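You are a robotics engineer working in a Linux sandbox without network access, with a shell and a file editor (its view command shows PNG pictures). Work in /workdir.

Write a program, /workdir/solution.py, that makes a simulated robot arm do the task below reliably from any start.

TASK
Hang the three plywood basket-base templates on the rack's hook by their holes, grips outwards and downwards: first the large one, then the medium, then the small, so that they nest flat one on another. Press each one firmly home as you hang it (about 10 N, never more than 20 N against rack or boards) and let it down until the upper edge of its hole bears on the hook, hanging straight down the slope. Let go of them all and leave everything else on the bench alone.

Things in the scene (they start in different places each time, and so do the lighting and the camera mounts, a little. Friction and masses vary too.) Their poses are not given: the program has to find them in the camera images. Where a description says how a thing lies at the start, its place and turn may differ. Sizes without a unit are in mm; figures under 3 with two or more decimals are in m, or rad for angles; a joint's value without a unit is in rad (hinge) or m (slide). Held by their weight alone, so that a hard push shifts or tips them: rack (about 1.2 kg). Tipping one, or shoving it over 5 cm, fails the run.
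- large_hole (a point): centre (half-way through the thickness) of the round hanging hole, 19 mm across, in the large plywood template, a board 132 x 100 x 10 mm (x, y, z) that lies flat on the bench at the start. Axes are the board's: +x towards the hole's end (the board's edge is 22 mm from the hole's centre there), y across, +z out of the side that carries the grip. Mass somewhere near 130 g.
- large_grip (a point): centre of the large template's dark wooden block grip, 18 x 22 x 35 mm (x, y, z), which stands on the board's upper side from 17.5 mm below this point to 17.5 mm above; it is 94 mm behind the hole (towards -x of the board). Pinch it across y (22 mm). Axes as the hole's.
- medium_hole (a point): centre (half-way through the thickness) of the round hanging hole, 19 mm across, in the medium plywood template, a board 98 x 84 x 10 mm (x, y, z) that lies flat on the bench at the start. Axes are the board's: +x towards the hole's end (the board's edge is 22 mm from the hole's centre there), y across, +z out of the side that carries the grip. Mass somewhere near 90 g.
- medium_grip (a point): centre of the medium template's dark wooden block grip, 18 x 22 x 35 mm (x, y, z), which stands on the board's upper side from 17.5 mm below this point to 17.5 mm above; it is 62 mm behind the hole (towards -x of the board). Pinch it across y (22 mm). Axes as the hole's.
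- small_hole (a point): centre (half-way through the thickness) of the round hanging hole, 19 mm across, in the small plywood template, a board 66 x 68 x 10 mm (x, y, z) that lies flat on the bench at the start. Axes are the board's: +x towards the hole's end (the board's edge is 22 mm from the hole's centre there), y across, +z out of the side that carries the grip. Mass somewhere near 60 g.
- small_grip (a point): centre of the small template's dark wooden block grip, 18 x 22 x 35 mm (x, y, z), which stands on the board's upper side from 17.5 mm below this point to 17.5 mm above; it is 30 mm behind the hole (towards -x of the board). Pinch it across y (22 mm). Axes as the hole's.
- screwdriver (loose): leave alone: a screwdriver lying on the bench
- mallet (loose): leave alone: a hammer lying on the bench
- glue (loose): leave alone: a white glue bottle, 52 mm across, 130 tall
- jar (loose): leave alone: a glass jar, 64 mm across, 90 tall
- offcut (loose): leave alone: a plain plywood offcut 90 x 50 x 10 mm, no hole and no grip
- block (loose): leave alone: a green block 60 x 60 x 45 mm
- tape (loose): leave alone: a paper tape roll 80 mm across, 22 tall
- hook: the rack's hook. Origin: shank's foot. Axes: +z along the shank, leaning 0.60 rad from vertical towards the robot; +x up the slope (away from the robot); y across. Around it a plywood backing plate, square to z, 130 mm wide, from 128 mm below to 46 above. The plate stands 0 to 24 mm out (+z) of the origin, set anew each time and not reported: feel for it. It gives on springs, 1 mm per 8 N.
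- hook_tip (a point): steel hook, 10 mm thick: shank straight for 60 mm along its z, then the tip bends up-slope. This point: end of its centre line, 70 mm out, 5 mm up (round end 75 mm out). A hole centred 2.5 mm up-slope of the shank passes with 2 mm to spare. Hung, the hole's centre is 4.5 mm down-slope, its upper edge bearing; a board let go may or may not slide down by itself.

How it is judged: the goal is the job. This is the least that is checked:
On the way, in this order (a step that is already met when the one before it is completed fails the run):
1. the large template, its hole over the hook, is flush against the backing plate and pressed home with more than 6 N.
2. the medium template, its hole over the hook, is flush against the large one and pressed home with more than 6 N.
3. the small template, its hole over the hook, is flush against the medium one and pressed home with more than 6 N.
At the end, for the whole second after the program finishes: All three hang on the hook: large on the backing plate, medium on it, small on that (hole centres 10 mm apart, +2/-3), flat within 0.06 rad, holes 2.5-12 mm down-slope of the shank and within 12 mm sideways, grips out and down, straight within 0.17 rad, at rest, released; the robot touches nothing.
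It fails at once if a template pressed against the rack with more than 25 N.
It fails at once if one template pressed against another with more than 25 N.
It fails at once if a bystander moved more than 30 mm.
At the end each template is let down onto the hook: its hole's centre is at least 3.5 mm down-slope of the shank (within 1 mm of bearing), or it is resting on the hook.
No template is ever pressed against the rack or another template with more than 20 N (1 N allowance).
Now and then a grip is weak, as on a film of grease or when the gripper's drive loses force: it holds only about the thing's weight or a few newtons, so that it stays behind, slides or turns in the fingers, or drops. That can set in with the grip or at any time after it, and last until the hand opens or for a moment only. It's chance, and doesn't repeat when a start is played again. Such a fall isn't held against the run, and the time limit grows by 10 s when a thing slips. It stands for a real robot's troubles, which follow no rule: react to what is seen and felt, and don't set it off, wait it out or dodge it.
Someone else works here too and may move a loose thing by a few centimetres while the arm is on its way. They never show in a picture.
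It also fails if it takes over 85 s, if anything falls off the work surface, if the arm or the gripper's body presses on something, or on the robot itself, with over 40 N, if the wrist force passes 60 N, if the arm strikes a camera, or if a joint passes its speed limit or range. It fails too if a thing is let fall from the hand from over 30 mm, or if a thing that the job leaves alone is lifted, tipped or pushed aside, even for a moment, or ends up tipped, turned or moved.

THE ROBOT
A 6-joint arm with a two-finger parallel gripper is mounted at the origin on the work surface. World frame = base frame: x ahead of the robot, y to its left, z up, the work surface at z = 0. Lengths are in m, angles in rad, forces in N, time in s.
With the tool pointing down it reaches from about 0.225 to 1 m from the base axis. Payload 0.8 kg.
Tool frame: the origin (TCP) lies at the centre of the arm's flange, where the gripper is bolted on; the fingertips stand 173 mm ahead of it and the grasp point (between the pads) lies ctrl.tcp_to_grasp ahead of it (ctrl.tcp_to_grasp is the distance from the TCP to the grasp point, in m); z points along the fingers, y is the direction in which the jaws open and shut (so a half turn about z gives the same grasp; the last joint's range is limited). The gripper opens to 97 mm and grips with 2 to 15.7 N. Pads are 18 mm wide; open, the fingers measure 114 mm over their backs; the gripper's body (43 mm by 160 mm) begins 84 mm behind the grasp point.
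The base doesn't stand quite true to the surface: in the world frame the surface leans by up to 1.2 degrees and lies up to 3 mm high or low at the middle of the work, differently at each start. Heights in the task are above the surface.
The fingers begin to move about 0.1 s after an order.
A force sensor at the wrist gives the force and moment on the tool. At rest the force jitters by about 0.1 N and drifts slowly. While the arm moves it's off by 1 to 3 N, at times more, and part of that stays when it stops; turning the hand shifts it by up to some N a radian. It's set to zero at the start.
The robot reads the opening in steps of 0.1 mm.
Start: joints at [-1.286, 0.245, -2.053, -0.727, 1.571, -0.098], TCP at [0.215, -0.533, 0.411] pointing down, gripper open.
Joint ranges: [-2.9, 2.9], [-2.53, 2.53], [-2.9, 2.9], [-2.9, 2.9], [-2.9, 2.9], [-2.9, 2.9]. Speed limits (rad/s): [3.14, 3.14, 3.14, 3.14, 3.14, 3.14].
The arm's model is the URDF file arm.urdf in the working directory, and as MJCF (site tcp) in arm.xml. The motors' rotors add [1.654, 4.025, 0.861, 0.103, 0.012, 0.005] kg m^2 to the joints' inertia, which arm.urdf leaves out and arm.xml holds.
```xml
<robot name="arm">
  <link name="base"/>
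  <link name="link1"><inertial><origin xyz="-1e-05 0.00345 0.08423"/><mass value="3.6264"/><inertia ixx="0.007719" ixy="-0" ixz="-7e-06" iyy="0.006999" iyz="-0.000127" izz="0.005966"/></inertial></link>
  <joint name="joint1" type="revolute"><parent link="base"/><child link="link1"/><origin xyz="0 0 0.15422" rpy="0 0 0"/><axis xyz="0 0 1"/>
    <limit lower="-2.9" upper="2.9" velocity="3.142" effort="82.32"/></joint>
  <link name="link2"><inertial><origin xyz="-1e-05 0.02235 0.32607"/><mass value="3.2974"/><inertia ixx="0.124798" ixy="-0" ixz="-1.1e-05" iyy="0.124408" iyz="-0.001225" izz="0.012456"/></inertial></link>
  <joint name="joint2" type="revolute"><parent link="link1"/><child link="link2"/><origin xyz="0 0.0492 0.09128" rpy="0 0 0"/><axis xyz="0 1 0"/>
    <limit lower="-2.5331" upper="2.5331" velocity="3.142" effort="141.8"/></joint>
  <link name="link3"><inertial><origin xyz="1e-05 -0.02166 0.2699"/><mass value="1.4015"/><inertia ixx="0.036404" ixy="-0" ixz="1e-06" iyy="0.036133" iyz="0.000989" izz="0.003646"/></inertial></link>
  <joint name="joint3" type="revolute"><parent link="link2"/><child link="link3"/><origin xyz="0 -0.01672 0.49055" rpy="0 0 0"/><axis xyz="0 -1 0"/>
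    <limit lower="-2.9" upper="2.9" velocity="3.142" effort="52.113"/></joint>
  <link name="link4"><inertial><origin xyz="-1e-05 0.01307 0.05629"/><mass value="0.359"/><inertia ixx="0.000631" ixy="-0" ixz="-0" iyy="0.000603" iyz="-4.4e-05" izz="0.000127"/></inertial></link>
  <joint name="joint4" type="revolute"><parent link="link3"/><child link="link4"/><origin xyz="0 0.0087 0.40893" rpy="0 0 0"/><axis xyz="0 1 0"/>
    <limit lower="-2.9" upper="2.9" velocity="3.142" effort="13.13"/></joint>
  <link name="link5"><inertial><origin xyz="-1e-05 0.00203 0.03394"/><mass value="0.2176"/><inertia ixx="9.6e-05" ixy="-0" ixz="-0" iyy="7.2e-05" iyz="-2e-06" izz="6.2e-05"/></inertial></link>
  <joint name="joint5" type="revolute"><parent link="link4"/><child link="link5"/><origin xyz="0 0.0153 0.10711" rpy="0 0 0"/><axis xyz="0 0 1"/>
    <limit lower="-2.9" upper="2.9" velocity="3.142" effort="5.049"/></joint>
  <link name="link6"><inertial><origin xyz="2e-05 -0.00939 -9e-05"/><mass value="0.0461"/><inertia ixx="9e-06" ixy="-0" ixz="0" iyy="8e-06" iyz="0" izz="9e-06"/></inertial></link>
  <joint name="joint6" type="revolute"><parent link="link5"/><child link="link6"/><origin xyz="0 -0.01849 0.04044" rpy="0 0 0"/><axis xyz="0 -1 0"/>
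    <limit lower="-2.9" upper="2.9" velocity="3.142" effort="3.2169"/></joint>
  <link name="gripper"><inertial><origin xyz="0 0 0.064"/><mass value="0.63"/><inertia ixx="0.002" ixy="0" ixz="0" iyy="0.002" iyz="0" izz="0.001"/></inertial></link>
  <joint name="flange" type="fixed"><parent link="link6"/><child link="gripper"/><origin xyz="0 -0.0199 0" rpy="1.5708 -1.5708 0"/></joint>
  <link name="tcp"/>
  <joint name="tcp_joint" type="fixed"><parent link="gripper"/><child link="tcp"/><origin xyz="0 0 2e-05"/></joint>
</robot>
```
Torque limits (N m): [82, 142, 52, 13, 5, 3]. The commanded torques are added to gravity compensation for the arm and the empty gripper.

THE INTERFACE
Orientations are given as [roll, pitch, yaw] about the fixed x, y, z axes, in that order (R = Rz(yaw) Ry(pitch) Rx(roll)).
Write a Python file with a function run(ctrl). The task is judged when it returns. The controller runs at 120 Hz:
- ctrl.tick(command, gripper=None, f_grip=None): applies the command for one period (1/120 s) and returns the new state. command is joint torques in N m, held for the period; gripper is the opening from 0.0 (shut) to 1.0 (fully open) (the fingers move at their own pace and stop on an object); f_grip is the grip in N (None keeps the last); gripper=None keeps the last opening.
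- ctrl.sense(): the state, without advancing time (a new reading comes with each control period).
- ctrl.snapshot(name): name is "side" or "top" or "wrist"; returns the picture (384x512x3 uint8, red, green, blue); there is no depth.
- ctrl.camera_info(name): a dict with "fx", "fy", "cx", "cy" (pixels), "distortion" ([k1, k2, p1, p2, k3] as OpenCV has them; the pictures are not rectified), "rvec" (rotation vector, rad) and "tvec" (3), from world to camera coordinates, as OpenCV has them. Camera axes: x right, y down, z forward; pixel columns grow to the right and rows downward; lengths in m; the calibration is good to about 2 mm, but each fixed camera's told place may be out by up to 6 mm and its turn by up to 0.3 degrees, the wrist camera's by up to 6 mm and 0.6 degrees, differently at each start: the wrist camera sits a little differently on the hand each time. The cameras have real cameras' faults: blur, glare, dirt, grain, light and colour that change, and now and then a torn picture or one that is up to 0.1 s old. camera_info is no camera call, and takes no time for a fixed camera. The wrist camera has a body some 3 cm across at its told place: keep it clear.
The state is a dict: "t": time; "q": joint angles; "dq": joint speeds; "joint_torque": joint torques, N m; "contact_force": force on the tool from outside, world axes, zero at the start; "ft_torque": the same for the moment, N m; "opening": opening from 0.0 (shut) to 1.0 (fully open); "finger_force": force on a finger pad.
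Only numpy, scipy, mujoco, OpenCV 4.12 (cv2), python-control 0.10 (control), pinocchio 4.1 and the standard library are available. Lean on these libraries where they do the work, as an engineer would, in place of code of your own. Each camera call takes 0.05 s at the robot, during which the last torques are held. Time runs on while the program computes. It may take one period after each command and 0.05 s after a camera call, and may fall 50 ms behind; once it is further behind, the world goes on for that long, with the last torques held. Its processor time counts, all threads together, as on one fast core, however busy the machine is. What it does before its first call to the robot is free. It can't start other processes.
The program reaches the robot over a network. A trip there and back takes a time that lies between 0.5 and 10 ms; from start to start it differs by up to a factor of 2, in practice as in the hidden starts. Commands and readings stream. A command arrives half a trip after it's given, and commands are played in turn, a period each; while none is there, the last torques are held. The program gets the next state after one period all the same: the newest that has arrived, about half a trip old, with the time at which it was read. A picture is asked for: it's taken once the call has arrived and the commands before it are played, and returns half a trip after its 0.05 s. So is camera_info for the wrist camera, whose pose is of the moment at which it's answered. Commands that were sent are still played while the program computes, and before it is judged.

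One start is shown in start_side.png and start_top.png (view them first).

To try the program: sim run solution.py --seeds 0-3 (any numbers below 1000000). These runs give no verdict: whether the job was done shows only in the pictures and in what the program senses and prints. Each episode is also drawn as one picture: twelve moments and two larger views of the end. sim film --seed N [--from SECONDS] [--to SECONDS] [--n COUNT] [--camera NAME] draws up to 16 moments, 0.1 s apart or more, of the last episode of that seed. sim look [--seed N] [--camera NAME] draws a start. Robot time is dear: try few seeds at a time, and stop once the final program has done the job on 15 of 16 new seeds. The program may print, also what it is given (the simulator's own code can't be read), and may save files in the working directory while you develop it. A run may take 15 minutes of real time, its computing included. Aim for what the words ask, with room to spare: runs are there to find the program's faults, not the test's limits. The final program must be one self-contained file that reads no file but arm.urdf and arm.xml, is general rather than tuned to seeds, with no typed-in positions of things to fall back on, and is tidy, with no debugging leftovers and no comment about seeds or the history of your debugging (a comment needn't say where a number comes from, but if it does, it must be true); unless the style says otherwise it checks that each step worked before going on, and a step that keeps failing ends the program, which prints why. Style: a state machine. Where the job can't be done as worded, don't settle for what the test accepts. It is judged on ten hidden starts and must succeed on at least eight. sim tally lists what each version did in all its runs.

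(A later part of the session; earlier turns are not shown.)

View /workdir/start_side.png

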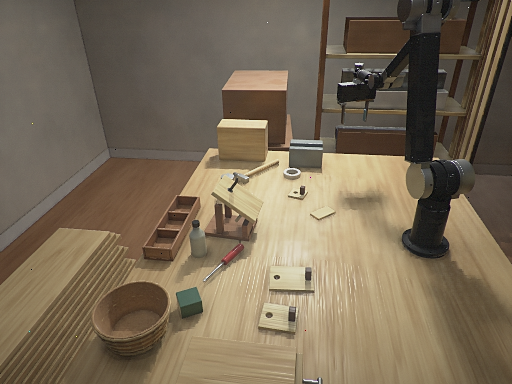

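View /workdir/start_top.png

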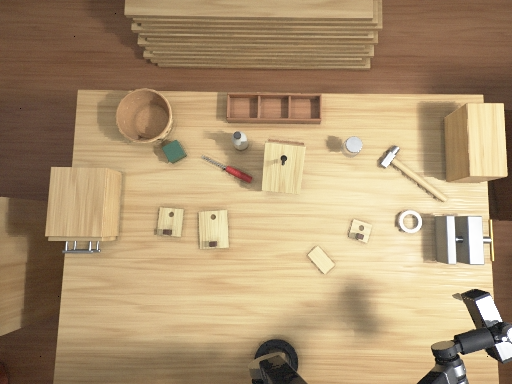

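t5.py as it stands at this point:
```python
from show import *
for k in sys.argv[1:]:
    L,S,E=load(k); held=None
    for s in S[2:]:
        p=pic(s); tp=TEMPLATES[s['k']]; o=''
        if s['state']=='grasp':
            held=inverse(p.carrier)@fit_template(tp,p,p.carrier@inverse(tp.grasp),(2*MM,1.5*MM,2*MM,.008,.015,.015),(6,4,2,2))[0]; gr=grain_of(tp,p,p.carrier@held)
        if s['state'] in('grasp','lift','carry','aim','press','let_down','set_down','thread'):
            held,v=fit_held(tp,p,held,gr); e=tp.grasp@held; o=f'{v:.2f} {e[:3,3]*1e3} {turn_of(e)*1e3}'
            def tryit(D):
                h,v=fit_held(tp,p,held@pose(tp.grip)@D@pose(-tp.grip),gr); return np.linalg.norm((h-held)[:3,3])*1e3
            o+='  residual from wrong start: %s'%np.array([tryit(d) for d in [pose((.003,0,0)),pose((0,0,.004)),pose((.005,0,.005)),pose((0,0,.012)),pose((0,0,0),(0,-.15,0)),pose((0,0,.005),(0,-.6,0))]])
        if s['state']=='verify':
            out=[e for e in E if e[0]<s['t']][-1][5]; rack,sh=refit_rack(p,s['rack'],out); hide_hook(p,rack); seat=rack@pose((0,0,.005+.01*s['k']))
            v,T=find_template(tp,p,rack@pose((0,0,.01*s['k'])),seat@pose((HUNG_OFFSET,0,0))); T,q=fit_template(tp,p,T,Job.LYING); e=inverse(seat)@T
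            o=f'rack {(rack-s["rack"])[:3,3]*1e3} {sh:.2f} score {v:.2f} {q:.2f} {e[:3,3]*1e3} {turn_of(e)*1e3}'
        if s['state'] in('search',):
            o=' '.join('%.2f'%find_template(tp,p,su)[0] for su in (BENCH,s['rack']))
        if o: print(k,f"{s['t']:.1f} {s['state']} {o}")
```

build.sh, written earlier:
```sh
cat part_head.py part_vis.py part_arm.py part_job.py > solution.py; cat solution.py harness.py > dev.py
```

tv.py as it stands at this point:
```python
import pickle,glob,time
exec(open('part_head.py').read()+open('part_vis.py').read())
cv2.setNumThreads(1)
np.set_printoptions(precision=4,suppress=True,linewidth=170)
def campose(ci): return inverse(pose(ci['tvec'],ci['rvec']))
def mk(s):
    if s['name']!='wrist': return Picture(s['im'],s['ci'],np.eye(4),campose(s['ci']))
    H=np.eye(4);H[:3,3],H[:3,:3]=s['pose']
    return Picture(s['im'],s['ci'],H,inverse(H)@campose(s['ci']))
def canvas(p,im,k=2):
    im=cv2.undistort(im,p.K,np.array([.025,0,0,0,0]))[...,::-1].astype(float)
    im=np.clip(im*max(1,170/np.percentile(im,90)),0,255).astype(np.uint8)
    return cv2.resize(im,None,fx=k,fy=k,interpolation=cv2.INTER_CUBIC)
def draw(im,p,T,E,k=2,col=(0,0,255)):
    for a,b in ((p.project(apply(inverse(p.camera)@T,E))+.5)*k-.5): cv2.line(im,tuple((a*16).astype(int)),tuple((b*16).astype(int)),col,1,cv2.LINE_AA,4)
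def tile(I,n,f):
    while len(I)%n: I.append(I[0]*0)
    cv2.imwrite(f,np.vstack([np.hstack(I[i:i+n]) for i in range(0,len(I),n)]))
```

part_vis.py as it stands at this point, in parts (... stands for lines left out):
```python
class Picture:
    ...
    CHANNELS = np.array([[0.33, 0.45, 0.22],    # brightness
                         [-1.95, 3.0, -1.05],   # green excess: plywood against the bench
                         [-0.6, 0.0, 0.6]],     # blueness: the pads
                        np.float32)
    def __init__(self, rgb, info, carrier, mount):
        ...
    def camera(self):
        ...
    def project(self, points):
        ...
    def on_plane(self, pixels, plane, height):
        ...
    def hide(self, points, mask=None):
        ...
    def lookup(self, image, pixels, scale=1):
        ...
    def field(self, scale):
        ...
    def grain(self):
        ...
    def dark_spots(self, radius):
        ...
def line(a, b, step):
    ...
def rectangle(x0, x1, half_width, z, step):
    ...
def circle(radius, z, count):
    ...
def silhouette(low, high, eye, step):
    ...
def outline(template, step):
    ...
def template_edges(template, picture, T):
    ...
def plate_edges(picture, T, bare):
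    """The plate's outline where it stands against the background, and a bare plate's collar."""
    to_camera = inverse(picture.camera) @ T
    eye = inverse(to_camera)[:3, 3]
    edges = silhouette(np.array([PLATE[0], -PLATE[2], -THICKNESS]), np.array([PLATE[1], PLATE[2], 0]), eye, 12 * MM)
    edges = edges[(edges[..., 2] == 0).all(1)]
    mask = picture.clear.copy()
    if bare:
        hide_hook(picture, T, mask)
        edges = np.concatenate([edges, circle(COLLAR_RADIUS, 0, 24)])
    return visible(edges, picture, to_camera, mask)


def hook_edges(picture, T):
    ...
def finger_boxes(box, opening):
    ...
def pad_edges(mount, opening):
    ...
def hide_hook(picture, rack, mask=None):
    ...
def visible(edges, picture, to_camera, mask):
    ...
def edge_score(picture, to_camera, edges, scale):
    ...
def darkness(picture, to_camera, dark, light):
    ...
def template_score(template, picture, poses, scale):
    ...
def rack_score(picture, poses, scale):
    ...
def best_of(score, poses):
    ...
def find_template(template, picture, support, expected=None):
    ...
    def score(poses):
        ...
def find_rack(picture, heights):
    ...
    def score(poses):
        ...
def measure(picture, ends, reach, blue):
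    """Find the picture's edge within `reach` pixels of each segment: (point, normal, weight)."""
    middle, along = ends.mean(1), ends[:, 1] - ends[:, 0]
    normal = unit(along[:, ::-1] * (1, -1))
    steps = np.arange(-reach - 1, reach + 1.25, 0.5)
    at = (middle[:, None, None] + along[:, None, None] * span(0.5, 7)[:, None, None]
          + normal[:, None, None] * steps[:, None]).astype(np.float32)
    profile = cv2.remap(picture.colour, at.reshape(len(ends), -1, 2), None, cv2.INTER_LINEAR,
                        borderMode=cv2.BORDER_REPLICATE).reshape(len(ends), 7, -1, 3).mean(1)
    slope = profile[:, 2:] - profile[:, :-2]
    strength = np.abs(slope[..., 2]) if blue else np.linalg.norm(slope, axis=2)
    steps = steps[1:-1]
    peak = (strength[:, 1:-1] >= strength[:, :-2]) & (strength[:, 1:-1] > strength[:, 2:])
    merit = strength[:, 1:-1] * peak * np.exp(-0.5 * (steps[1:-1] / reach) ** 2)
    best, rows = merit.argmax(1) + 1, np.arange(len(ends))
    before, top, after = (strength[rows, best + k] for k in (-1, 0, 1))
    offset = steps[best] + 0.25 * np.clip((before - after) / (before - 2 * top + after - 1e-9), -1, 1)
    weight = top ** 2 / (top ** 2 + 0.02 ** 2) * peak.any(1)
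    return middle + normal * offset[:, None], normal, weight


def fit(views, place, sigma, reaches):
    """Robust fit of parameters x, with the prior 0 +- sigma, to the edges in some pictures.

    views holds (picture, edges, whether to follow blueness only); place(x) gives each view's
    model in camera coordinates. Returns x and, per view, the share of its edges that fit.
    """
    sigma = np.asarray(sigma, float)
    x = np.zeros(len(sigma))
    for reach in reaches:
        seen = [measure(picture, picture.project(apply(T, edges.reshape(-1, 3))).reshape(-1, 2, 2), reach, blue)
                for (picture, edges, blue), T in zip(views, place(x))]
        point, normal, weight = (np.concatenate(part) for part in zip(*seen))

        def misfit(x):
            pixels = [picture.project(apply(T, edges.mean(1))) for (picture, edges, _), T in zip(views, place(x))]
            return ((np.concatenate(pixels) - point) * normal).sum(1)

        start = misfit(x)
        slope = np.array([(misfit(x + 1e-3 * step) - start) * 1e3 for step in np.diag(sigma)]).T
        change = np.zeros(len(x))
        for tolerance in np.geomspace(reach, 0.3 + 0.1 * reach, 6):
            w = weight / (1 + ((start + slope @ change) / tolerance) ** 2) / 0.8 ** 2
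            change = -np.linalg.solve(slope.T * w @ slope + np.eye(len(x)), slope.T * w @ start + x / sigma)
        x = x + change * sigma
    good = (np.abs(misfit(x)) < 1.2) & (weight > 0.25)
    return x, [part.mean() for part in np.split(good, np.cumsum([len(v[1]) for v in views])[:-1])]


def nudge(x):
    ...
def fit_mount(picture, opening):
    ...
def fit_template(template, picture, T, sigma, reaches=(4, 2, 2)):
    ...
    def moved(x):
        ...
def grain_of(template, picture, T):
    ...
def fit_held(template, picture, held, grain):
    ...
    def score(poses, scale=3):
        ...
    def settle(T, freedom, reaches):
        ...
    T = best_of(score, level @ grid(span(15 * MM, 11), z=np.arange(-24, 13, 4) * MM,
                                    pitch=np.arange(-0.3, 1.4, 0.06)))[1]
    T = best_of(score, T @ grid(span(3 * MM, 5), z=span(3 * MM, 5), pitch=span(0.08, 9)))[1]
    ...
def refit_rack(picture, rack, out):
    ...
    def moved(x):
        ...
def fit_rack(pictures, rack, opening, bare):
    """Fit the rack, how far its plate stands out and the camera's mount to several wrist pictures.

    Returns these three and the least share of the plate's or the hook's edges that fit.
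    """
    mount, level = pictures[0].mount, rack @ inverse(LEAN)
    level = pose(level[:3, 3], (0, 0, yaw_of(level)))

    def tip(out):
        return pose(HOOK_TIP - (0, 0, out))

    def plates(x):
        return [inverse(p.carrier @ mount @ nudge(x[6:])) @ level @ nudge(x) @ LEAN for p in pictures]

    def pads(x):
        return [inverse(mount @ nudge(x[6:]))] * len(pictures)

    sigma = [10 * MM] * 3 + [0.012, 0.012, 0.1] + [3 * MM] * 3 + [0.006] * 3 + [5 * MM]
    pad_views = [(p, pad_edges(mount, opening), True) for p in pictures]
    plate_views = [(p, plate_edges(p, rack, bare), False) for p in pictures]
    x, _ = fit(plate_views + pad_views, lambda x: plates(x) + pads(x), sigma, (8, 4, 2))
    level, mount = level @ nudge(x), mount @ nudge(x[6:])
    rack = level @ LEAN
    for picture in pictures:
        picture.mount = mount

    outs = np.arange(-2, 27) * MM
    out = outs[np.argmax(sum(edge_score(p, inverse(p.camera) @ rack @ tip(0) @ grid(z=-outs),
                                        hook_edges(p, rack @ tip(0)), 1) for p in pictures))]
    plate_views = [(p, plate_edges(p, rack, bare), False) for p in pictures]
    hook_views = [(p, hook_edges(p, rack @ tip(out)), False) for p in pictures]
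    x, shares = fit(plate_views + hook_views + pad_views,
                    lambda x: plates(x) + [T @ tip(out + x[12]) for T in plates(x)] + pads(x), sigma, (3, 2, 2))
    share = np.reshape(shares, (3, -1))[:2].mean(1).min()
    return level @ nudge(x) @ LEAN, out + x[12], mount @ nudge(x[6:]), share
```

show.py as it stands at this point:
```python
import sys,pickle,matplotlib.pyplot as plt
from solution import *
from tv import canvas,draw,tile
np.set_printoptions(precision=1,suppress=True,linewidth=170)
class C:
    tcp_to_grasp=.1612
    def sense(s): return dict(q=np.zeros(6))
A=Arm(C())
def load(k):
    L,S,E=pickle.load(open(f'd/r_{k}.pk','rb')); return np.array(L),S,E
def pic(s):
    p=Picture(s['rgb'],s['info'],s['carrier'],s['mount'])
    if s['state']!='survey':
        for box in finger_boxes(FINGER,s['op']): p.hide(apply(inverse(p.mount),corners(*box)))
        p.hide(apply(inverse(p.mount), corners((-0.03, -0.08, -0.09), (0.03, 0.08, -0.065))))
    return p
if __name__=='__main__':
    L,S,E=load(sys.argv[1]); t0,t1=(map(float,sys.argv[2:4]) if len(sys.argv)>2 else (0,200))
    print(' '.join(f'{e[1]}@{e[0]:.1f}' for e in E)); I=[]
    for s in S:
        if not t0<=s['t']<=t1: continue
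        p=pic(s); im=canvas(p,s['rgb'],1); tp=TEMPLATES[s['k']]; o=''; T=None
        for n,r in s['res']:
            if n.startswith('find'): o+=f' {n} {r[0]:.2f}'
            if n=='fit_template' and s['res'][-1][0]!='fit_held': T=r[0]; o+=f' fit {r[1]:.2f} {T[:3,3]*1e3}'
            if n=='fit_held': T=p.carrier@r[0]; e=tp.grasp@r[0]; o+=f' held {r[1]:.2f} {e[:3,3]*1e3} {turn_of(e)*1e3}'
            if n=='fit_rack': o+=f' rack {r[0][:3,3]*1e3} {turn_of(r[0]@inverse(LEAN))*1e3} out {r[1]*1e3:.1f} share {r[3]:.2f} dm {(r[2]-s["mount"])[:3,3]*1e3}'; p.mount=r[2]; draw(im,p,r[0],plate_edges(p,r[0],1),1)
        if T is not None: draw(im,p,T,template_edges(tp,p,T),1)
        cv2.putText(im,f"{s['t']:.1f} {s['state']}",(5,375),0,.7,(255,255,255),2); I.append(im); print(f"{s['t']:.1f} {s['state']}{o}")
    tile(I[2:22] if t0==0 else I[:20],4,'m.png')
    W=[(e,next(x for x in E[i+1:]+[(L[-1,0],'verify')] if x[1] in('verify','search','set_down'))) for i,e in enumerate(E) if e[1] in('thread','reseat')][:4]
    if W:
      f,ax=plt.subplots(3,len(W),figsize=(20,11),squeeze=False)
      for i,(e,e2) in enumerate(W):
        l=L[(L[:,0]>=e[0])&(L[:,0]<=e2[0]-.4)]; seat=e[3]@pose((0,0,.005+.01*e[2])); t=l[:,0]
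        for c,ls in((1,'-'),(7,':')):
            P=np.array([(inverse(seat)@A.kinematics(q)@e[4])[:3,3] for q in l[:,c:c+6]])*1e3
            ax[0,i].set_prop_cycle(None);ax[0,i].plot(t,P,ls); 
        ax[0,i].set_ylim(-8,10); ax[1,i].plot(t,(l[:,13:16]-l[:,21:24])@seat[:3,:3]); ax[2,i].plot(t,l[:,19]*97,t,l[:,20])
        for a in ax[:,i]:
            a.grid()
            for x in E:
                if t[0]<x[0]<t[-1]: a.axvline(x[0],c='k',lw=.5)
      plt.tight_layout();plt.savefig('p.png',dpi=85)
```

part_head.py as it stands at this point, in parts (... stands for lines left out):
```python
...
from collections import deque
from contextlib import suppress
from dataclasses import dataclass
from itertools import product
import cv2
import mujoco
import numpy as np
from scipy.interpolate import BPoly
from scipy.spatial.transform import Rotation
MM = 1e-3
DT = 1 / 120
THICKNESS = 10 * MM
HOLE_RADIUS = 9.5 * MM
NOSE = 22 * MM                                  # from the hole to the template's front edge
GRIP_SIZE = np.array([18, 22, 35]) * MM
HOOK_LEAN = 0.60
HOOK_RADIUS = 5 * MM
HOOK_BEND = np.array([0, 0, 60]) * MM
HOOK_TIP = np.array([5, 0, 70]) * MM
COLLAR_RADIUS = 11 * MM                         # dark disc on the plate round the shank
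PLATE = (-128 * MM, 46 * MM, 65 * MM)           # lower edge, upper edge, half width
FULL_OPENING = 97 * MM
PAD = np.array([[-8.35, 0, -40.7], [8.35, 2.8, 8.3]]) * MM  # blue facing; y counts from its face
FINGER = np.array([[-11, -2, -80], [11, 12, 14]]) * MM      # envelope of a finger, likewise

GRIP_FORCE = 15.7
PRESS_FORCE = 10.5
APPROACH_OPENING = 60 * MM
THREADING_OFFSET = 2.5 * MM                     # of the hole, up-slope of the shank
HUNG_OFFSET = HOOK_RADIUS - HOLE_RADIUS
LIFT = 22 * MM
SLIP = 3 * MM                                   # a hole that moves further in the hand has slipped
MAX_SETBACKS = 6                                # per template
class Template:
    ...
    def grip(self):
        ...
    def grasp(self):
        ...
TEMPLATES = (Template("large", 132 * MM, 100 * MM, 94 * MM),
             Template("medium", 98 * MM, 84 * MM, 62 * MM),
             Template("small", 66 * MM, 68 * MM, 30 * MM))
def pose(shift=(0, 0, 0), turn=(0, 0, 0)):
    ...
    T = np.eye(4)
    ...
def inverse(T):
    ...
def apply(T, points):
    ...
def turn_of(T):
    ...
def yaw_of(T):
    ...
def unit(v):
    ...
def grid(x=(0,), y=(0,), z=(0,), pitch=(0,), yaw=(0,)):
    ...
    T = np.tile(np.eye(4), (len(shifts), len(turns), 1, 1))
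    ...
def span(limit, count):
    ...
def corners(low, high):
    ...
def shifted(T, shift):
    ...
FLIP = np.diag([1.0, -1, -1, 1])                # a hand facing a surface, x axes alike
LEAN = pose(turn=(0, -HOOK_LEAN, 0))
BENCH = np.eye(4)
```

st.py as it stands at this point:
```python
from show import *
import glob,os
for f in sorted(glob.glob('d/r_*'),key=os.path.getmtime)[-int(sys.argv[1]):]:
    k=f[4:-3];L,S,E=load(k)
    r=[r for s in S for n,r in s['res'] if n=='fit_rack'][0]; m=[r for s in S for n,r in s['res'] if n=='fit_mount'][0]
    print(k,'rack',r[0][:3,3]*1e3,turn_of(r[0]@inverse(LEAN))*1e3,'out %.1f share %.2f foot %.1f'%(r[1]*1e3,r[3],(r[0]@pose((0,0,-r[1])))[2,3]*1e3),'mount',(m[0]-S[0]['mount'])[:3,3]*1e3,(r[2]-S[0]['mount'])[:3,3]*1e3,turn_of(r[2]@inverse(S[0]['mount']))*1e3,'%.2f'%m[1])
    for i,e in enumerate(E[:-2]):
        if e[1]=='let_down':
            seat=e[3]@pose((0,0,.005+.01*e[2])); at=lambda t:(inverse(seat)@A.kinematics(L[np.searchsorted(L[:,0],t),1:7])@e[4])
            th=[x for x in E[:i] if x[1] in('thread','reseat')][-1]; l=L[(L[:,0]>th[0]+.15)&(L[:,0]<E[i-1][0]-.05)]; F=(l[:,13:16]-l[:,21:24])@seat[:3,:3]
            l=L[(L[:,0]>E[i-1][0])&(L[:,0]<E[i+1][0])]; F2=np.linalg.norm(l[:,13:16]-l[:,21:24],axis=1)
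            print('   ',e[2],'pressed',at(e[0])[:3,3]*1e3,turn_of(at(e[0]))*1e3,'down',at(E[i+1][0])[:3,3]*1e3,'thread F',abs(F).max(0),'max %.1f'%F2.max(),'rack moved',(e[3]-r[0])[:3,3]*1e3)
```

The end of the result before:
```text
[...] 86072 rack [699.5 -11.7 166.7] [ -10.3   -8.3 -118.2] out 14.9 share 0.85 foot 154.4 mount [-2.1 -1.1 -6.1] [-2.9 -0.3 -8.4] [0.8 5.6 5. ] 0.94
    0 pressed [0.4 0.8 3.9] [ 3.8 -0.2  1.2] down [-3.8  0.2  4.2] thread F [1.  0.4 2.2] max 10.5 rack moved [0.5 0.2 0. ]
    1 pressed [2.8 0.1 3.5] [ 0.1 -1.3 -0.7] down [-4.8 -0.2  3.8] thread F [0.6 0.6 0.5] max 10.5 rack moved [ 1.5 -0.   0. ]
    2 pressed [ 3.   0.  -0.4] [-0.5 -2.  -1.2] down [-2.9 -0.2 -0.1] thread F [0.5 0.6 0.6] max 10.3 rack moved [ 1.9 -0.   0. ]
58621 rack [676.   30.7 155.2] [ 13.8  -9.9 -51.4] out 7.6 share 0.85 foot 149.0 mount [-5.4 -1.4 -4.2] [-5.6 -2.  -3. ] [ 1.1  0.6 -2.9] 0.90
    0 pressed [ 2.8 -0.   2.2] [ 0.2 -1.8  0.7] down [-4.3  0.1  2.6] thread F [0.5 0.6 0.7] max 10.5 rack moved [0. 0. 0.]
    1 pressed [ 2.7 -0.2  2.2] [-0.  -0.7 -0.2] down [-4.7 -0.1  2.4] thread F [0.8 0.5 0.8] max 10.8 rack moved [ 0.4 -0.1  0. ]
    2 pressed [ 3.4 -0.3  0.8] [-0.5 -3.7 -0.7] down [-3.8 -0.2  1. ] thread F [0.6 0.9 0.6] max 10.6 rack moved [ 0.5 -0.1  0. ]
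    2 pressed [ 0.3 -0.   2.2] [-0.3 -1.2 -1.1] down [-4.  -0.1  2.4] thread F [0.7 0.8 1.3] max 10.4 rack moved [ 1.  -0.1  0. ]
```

```bash
cd /workdir; cat > cop.py <<'E'
from show import *
import glob,os
fs=sorted(glob.glob('d/r_*'),key=os.path.getmtime)[-int(sys.argv[1]):]
f,ax=plt.subplots(len(fs),3,figsize=(20,1.8*len(fs)),squeeze=False)
for j,f in enumerate(fs):
    k=f[4:-3];L,S,E=load(k);o=''
    for i,e in enumerate(E[:-2]):
        if e[1]=='press':
            z=L[(L[:,0]>e[0]-.5)&(L[:,0]<e[0]-.25),13:19].mean(0); l=L[(L[:,0]>e[0]-.2)&(L[:,0]<E[i+2][0])]; R=e[3][:3,:3]
            F=l[:,13:16]-z[:3];M=l[:,16:19]-z[3:]; H=A.kinematics(l[30,1:7]); fl=H[:3,3]-H[:3,2]*.1612
            c=apply(H@e[4],TEMPLATES[e[2]].grip*(1,1,0)-(0,0,.005)); M=(M-np.cross(c-fl,F))@R; F=F@R; m=F[:,2]>9
            ax[j,e[2]].plot(l[:,0],F[:,2]/20,l[:,0],M[:,0],l[:,0],-M[:,1],l[:,0],F[:,0]/20); ax[j,e[2]].grid(True); ax[j,e[2]].set_ylim(-.5,.7)
            o+='  (x %.0f y %.0f)'%(-M[m,1].mean()/F[m,2].mean()*1e3,M[m,0].mean()/F[m,2].mean()*1e3)
    print(k,o)
plt.tight_layout();plt.savefig('p.png',dpi=85)
E
python cop.py 8
```

View /workdir/p.png

```text
48547   (x -6 y -9)  (x -13 y -27)  (x -14 y 6)
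85997   (x -6 y -1)  (x -14 y -3)  (x -9 y -12)
3072   (x -5 y 13)  (x -6 y 12)  (x 23 y -7)
72549   (x -14 y 6)  (x -9 y 15)  (x -11 y -8)
84199   (x -3 y 16)  (x -5 y 8)  (x 5 y 3)
7050   (x -2 y -49)  (x -6 y -40)  (x -4 y -30)
86072   (x -12 y 12)  (x -7 y 7)  (x -11 y 24)  (x 21 y 4)
58621   (x -4 y -10)  (x -17 y -9)  (x 11 y -13)  (x -15 y 20)
```

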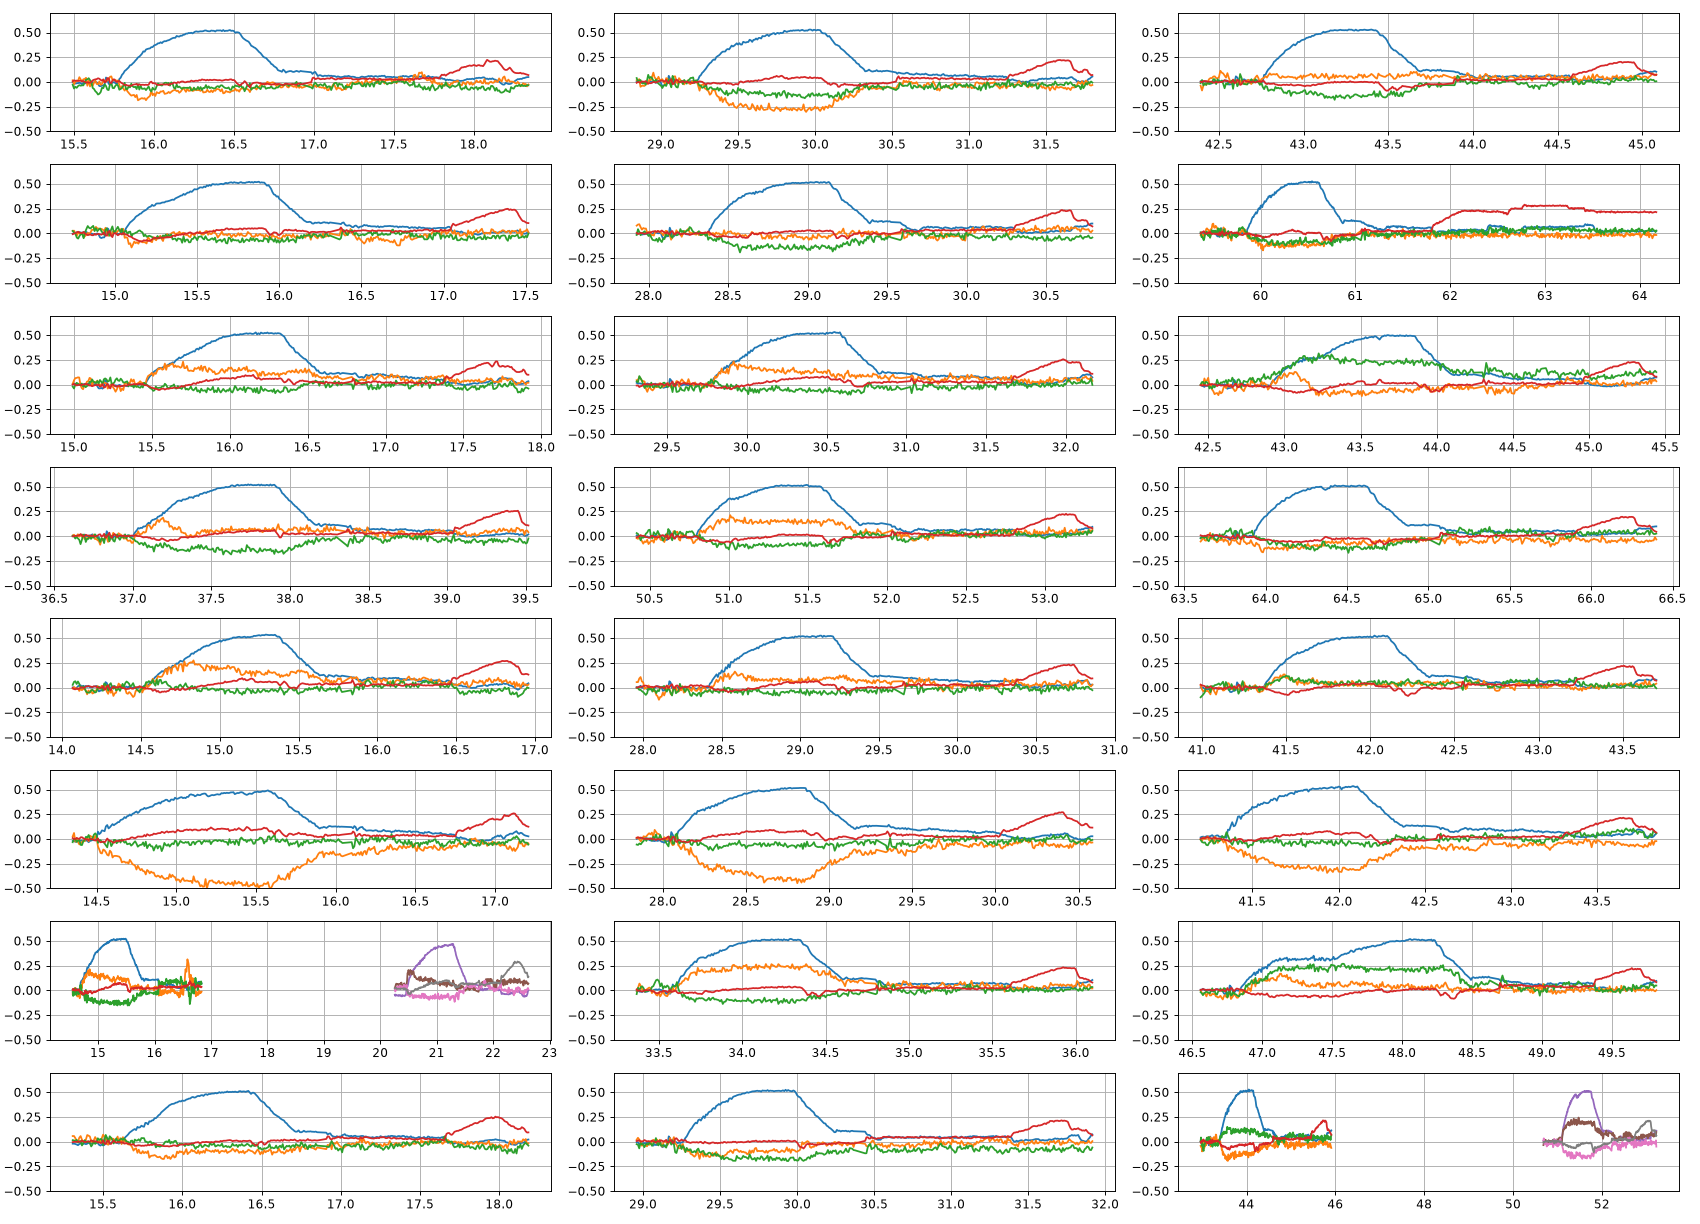

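```bash
cd /workdir; cat > t6.py <<'E'
from show import *
I=[]
for k in sys.argv[1:]:
    L,S,E=load(k); V=[s for s in S if s['state']=='measure_rack'][:3]; rack,out,mount,sh=V[-1]['res'][-1][1]
    for s in V:
        p=pic(s);p.mount=mount; im=canvas(p,s['rgb'],2.5); tp=rack@pose(HOOK_TIP-(0,0,out))
        for T,Ed in((rack,plate_edges(p,rack,1)),(tp,hook_edges(p,tp))):
            draw(im,p,T,Ed,2.5)
            pt,n,w=measure(p,p.project(apply(inverse(p.camera)@T,Ed.reshape(-1,3))).reshape(-1,2,2),4,False)
            for u in pt: cv2.circle(im,tuple(((u+.5)*2.5-.5).round().astype(int)),2,(255,0,0),-1)
        u=int(p.project(apply(inverse(p.camera)@rack,np.zeros(3)))[0]*2.5); I.append(im[:660,u-300:u+300])
tile(I,3,'m.png')
E
python t6.py 7050 48547 86072
```

View /workdir/m.png

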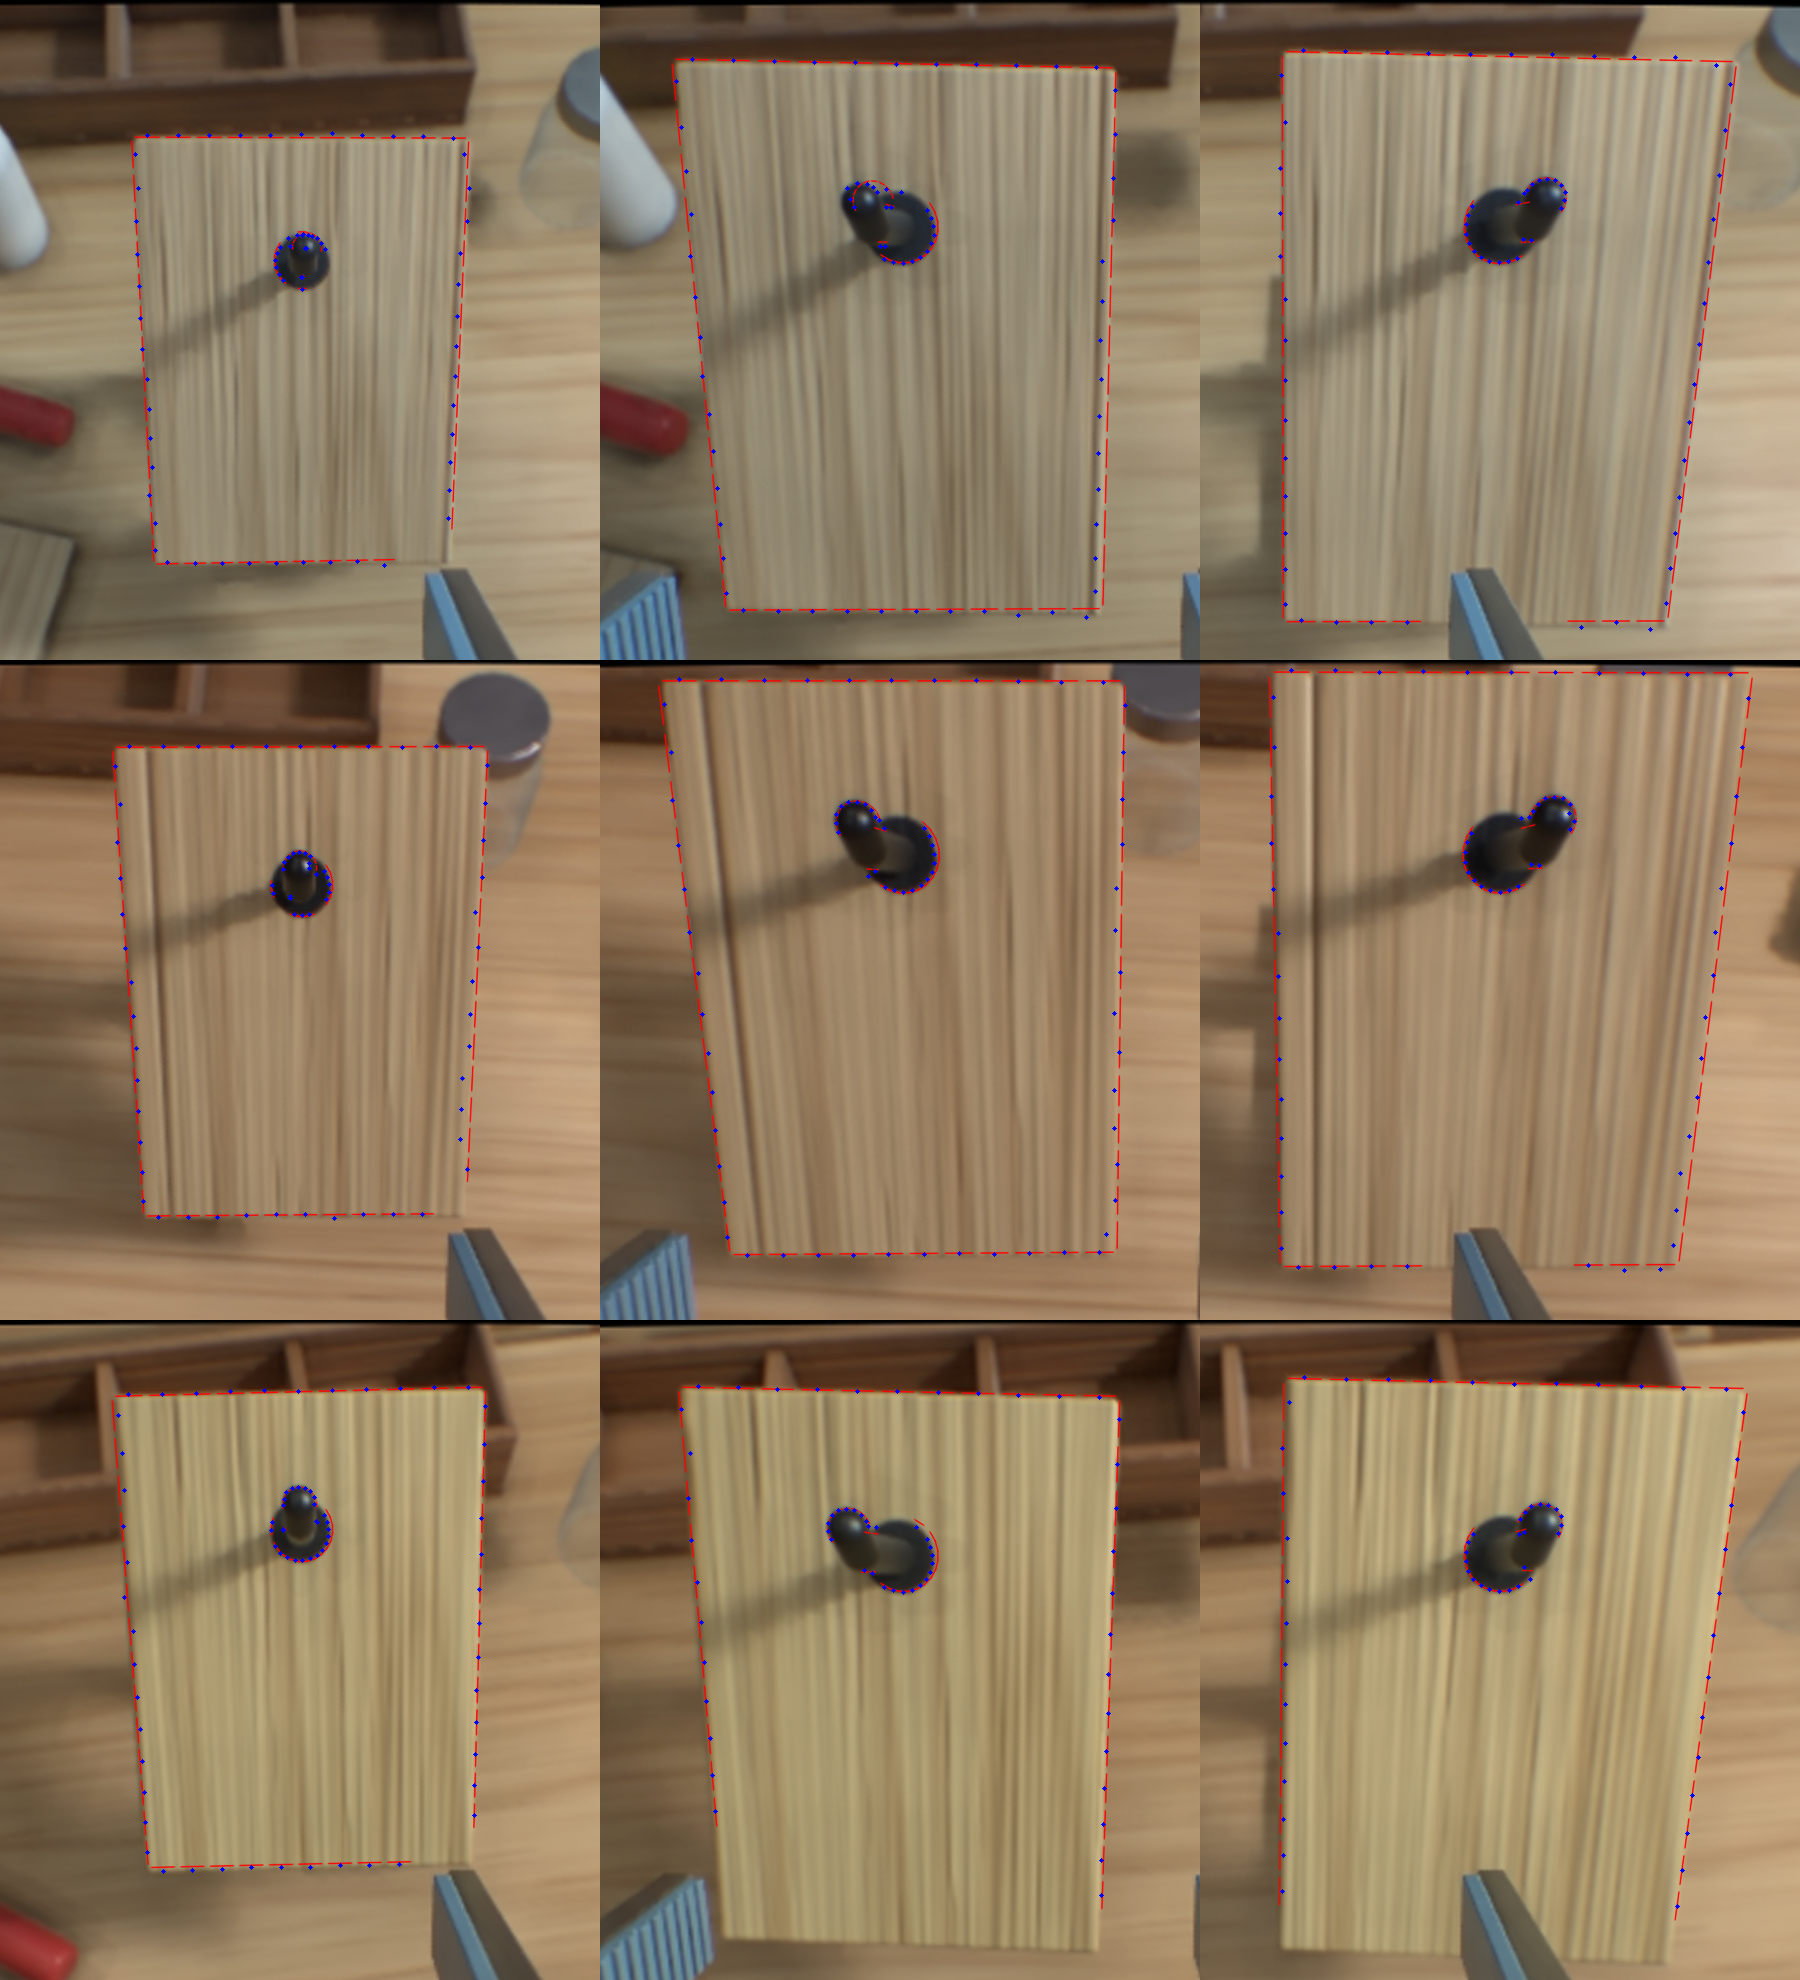

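```bash
cd /workdir; python - <<'E'
s=open('part_vis.py').read()
s=s.replace("np.array([PLATE[1], PLATE[2], 0]), eye, 12 * MM)","np.array([PLATE[1], PLATE[2], 0]), eye, 28 * MM)")
s=s.replace("    weight = top ** 2 / (top ** 2 + 0.02 ** 2) * peak.any(1)\n    return middle + normal * offset[:, None], normal, weight","    return middle + normal * offset[:, None], normal, top * peak.any(1)").replace("(point, normal, weight).","(point, normal, contrast).")
s=s.replace("        point, normal, weight = (np.concatenate(part) for part in zip(*seen))\n","        point, normal, contrast = (np.concatenate(part) for part in zip(*seen))\n        weight = 2 * contrast / (contrast + 0.1)\n")
s=s.replace("/ tolerance) ** 2) / 0.8 ** 2","/ tolerance) ** 2)").replace("(weight > 0.25)","(contrast > 0.012)")
s=s.replace("sigma, (3, 2, 2))\n    share","sigma, (5, 3, 2, 2))\n    share")
s=s.replace("    x, _ = fit(plate_views + pad_views, lambda x: plates(x) + pads(x), sigma, (8, 4, 2))","    upright = np.multiply(sigma, [1] * 3 + [0.1] * 2 + [1] * 8)\n    x, _ = fit(plate_views + pad_views, lambda x: plates(x) + pads(x), upright, (8, 4, 2))")
open('part_vis.py','w').write(s)
s=open('part_job.py').read()
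s=s.replace("corners((-0.03, -0.08, -0.09), (0.03, 0.08, -0.065))","corners(*HAND_BODY)")
open('part_job.py','w').write(s)
s=open('part_head.py').read()
s=s.replace("\nGRIP_FORCE","HAND_BODY = np.array([[-24, -80, -95], [24, 80, -80]]) * MM\n\nGRIP_FORCE",1)
open('part_head.py','w').write(s)
s=open('show.py').read()
s=s.replace("corners((-0.03, -0.08, -0.09), (0.03, 0.08, -0.065))","corners(*HAND_BODY)")
open('show.py','w').write(s)
E
sh build.sh; cat > t7.py <<'E'
from show import *
import glob,os
for f in sorted(glob.glob('d/r_*'),key=os.path.getmtime):
    k=f[4:-3];L,S,E=load(k); V=[s for s in S if s['state']=='measure_rack'][:3]; old=V[-1]['res'][-1][1]
    P=[pic(s) for s in V]; r=fit_rack(P,V[1]['rack'],.097,True); d=inverse(old[0])@r[0]
    i=[i for i,e in enumerate(E) if e[1]=='let_down'][0]; e=E[i]; T=inverse(r[0])@A.kinematics(L[np.searchsorted(L[:,0],E[i+1][0]),1:7])@(r[2]@inverse(old[2]))@e[4]
    print(k,'change',d[:3,3]*1e3,turn_of(d)*1e3,'level',turn_of(r[0]@inverse(LEAN))*1e3,'out %.1f share %.2f foot %.1f'%(r[1]*1e3,r[3],(r[0]@pose((0,0,-r[1])))[2,3]*1e3),'hung at',T[:3,3]*1e3-(0,0,5),'dm',(r[2]-V[0]['mount'])[:3,3]*1e3)
E
python t7.py; python t5.py 85997 58621 86072 72549| cut -c1-110 | awk 'NR%2==0'
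```

```text
48547 change [-0.1  0.   0.2] [-1.5  0.7  1.3] level [  2.4 -27.9  59.5] out 17.9 share 0.83 foot 148.0 hung at [-3.9  0.1  1.1] dm [-0.1  0.3 -0.1]
85997 change [-0.1 -0.1  0.3] [-4.4 -2.4  0.7] level [   6.2  -11.3 -140.4] out 22.2 share 0.92 foot 153.5 hung at [-4.   0.6  0.6] dm [-0.8 -0.4 -2.5]
3072 change [0.1 0.  0.5] [-0.6 -4.3  1. ] level [ -0.9   8.4 182.5] out 13.4 share 0.90 foot 148.1 hung at [-3.9 -0.3  0.2] dm [-1.1  0.2  0.8]
72549 change [-0.2 -0.1  0.2] [-3.8  0.2  1.4] level [   8.    -9.8 -116.5] out 14.0 share 0.85 foot 151.3 hung at [-4.3  0.3  1.8] dm [ 0.1  0.1 -1.8]
84199 change [ 0.  -0.4  1.3] [-7.1 -7.6 -2.1] level [  0.8   2.6 -25.2] out 22.7 share 0.87 foot 153.0 hung at [-3.9 -0.1 -0.4] dm [-0.6 -0.3 -2.8]
7050 change [-0.7 -0.   2.1] [-32.   -6.3  -0.4] level [  7.8 -18.  -67.7] out 21.1 share 0.77 foot 153.3 hung at [-3.9 -0.4  1. ] dm [-0.9  0.4 -2. ]
86072 change [-0.4  0.2  1.7] [ 5.9  4.6 -1.4] level [  -4.4   -4.  -116.1] out 16.7 share 0.84 foot 154.1 hung at [-3.2  0.3  2.1] dm [-0.6  0.7 -2.1]
58621 change [-0.1 -0.2  0.2] [-2.7  0.   1.1] level [ 11.   -9.8 -52.1] out 7.9 share 0.87 foot 148.8 hung at [-4.3  0.3  2.3] dm [-0.1 -0.8  1.3]
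85997 9.3 lift 1.67 [ 0.4  0.2 -0.6] [0.3 2.2 1.2]  residual from wrong start: [0.4 0.4 0.4 0.4 0.1 0.5]
85997 12.7 aim 1.48 [ 0.4  0.2 -1.1] [0.3 5.4 1.2]  residual from wrong start: [1.1 1.  1.2 0.4 1.3 0.4]
85997 19.1 verify rack [ 0.8 -0.1  0. ] 0.95 score 1.12 0.87 [-4.2  0.6  1.9] [2.9 2.9 1. ]
85997 23.5 lift 1.88 [ 0.1  0.2 -0.4] [1.8 1.3 0.9]  residual from wrong start: [0.2 0.3 0.2 0.3 0.1 0.3]
85997 26.2 aim 1.44 [ 0.2  0.2 -0.6] [1.8 2.3 1. ]  residual from wrong start: [0.6 0.6 1.  0.6 0.6 0.7]
85997 32.4 verify rack [ 1.4 -0.2  0. ] 0.90 score 1.15 0.89 [-4.3  0.2  0.2] [-2.3  5.3 -0.7]
85997 37.0 lift 2.02 [ 0.1  0.5 -0.2] [ 2.  -2.3 -2.1]  residual from wrong start: [0.5 0.4 0.8 0.3 0.4 0.8]
85997 40.4 set_down 1.87 [ 0.1  0.5 -0.5] [ 2.  -0.8 -2.1]  residual from wrong start: [1.9 1.1 1.9 1.6 0.5 1.
85997 46.2 lift 2.01 [0.5 0.4 2.3] [ 2.6 -8.6 -1.2]  residual from wrong start: [0.1 0.1 0.5 0.3 0.5 0.8]
85997 49.6 set_down 1.86 [0.3 0.4 2. ] [ 2.6 -7.2 -1.2]  residual from wrong start: [0.6 0.5 0.4 0.6 0.4 1.8]
85997 55.4 lift 2.04 [0.1 0.5 0.1] [ 2.2 -2.9 -2.6]  residual from wrong start: [0.7 0.3 0.6 0.6 0.4 0.6]
85997 58.0 aim 1.23 [ 0.3  0.5 -0.1] [ 2.2 -2.5 -2.6]  residual from wrong start: [1.5 1.5 0.8 1.5 1.5 1.4]
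85997 64.2 let_down 1.27 [ 0.7  0.4 -0.4] [ 2.2 -2.6 -2.6]  residual from wrong start: [0.8 0.7 0.7 0.5 0.6 1.
58621 9.5 grasp 1.52 [ 0.5  0.1 -1.1] [ 0.4  0.4 -3.3]  residual from wrong start: [0.1 0.1 0.4 0.1 0.1 0.4]
58621 12.0 carry 1.55 [ 0.4  0.1 -1.3] [ 0.4  2.  -3.3]  residual from wrong start: [0.5 0.4 0.7 0.5 0.5 0.5]
58621 16.9 press 1.54 [ 0.5  0.1 -1.3] [ 0.4  2.  -3.3]  residual from wrong start: [0.2 0.1 0.4 0.1 0.1 0.1]
58621 23.7 grasp 1.78 [0.2 0.4 0. ] [ 1.4 -4.7  0.3]  residual from wrong start: [0.2 0.1 0.1 0.1 0.2 0.2]
58621 25.9 carry 1.40 [ 0.   0.4 -0.4] [ 1.4 -1.4  0.3]  residual from wrong start: [2.8 0.1 0.5 0.5 0.4 0.5]
58621 30.4 press 1.43 [ 0.   0.4 -0.7] [ 1.3 -0.1  0.3]  residual from wrong start: [0.2 0.2 0.1 0.1 0.5 0.1]
58621 37.8 grasp 1.92 [ 0.8 -0.1  3.7] [ 1.4 -8.1 -4.1]  residual from wrong start: [1.6 1.6 1.3 0.7 1.6 1.6]
58621 40.3 carry 1.46 [ 0.8 -0.1  4.1] [ 1.4 -9.5 -4.1]  residual from wrong start: [1.  0.9 0.7 0.7 0.8 0.7]
58621 44.5 press 1.32 [ 1.3 -0.1  4.3] [  1.4 -11.8  -4.1]  residual from wrong start: [0.6 0.7 0.6 1.7 0.4 0.
58621 47.7 verify rack [-0.  0. -0.] 0.89 score 0.89 0.83 [-3.7  2.7  0.5] [   1.6    6.9 -125. ]
58621 50.0 grasp 1.71 [ 0.2 -0.2  1.5] [ 0.8 -1.7 -2.5]  residual from wrong start: [0.1 0.1 0.7 0.1 0.1 0.1]
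58621 54.9 verify rack [ 0.3 -0.   0. ] 0.89 score 0.95 0.63 [-3.7  0.1  2.1] [-2.9  3.2  4. ]
86072 9.8 lift 1.76 [ 0.4  0.1 -0.8] [-1.3  4.6  4. ]  residual from wrong start: [0.7 0.6 0.5 0.7 0.3 0.7]
86072 12.3 aim 1.37 [ 0.3  0.1 -1.6] [-1.3  7.7  4. ]  residual from wrong start: [0.3 0.3 0.5 0.2 0.3 0. ]
86072 17.6 verify rack [0.4 0.1 0. ] 0.84 score 1.06 0.78 [-4.6  0.5  3. ] [0.9 6.1 1.3]
86072 21.7 press 1.56 [0.4 0.3 0.2] [-0.1  6.5  1.4]  residual from wrong start: [0.3 0.3 0.2 0.3 0.  0.3]
86072 28.1 grasp 1.96 [ 0.   0.1 -0.5] [-0.8  3.9  0.8]  residual from wrong start: [0.1 0.  0.1 0.1 0.3 0.1]
86072 30.6 carry 1.35 [-0.1  0.1 -0.9] [-0.8  6.7  0.8]  residual from wrong start: [0.9 1.1 1.4 1.9 0.4 1.2]
86072 34.7 press 1.60 [-0.1  0.1 -1.1] [-0.8  8.5  0.8]  residual from wrong start: [0.3 0.4 0.3 0.4 0.3 0.3]
86072 41.7 grasp 2.00 [ 0.1 -0.  -0.8] [-1.2 -1.   1.7]  residual from wrong start: [0.7 0.7 0.5 0.7 0.7 2.6]
86072 44.1 carry 1.19 [ 0.1  0.1 -2.7] [-1.  18.3  1.9]  residual from wrong start: [0.3 0.1 1.5 1.1 5.5 1.2]
86072 48.6 press 1.28 [ 0.3  0.1 -0.3] [-0.9 24.5  2. ]  residual from wrong start: [0.5 0.3 0.5 1.4 5.4 0.5]
72549 9.1 grasp 1.82 [ 0.2  0.2 -0.2] [0.4 2.4 3.6]  residual from wrong start: [0.  0.  0.1 0.1 0.1 0.1]
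72549 11.8 carry 1.65 [ -7.8   0.2 -24.8] [  0.1 242.4   3.5]  residual from wrong start: [0.2 0.2 0.4 0.1 0.5
72549 14.3 set_down 1.63 [ -8.    0.2 -25. ] [  0.1 244.5   3.5]  residual from wrong start: [0.9 0.8 0.8 0.8 
72549 20.7 lift 1.74 [0.2 0.1 0. ] [-1.1  1.1  6.5]  residual from wrong start: [0.7 0.7 0.7 0.5 0.4 0.4]
72549 22.9 carry 1.60 [-3.   0.2 -8.6] [-1.1 93.5  6.4]  residual from wrong start: [0.6 0.1 0.3 0.3 0.2 0.2]
72549 30.9 grasp 1.82 [0.1 0.  0.1] [-0.1  0.7  2.3]  residual from wrong start: [0.  0.  0.1 0.1 0.1 0.1]
72549 33.5 carry 1.48 [ 0.3  0.  -0.4] [-0.1  2.5  2.3]  residual from wrong start: [0.5 0.5 0.4 0.3 0.5 0. ]
72549 38.3 press 1.56 [ 0.2  0.  -0.2] [-0.1  1.2  2.4]  residual from wrong start: [0.7 0.7 0.8 0.1 0.1 0.4]
72549 45.2 grasp 2.04 [0.4 0.4 1.4] [ 3.4 -8.5 -1.1]  residual from wrong start: [0.3 0.3 0.3 0.4 0.3 0.3]
72549 47.6 carry 1.47 [0.3 0.4 0.9] [ 3.3 -5.7 -1.1]  residual from wrong start: [0.2 0.2 0.5 2.4 0.3 0.4]
72549 52.0 press 1.65 [0.3 0.4 0.7] [ 3.3 -5.2 -1.1]  residual from wrong start: [0.4 0.4 0.4 0.3 0.6 0.4]
72549 58.8 grasp 1.90 [0.  0.2 0. ] [ 1.3 -4.6 -1.9]  residual from wrong start: [0.1 0.1 0.4 0.1 0.1 0.2]
72549 61.1 carry 1.11 [ 0.5  0.2 -1. ] [ 1.4  0.6 -1.8]  residual from wrong start: [0.1 0.7 1.7 1.4 1.  3.9]
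72549 65.0 press 1.24 [-0.1  0.2 -0.8] [ 1.4  1.5 -1.8]  residual from wrong start: [0.7 0.5 0.2 1.5 5.5 0.9]
```

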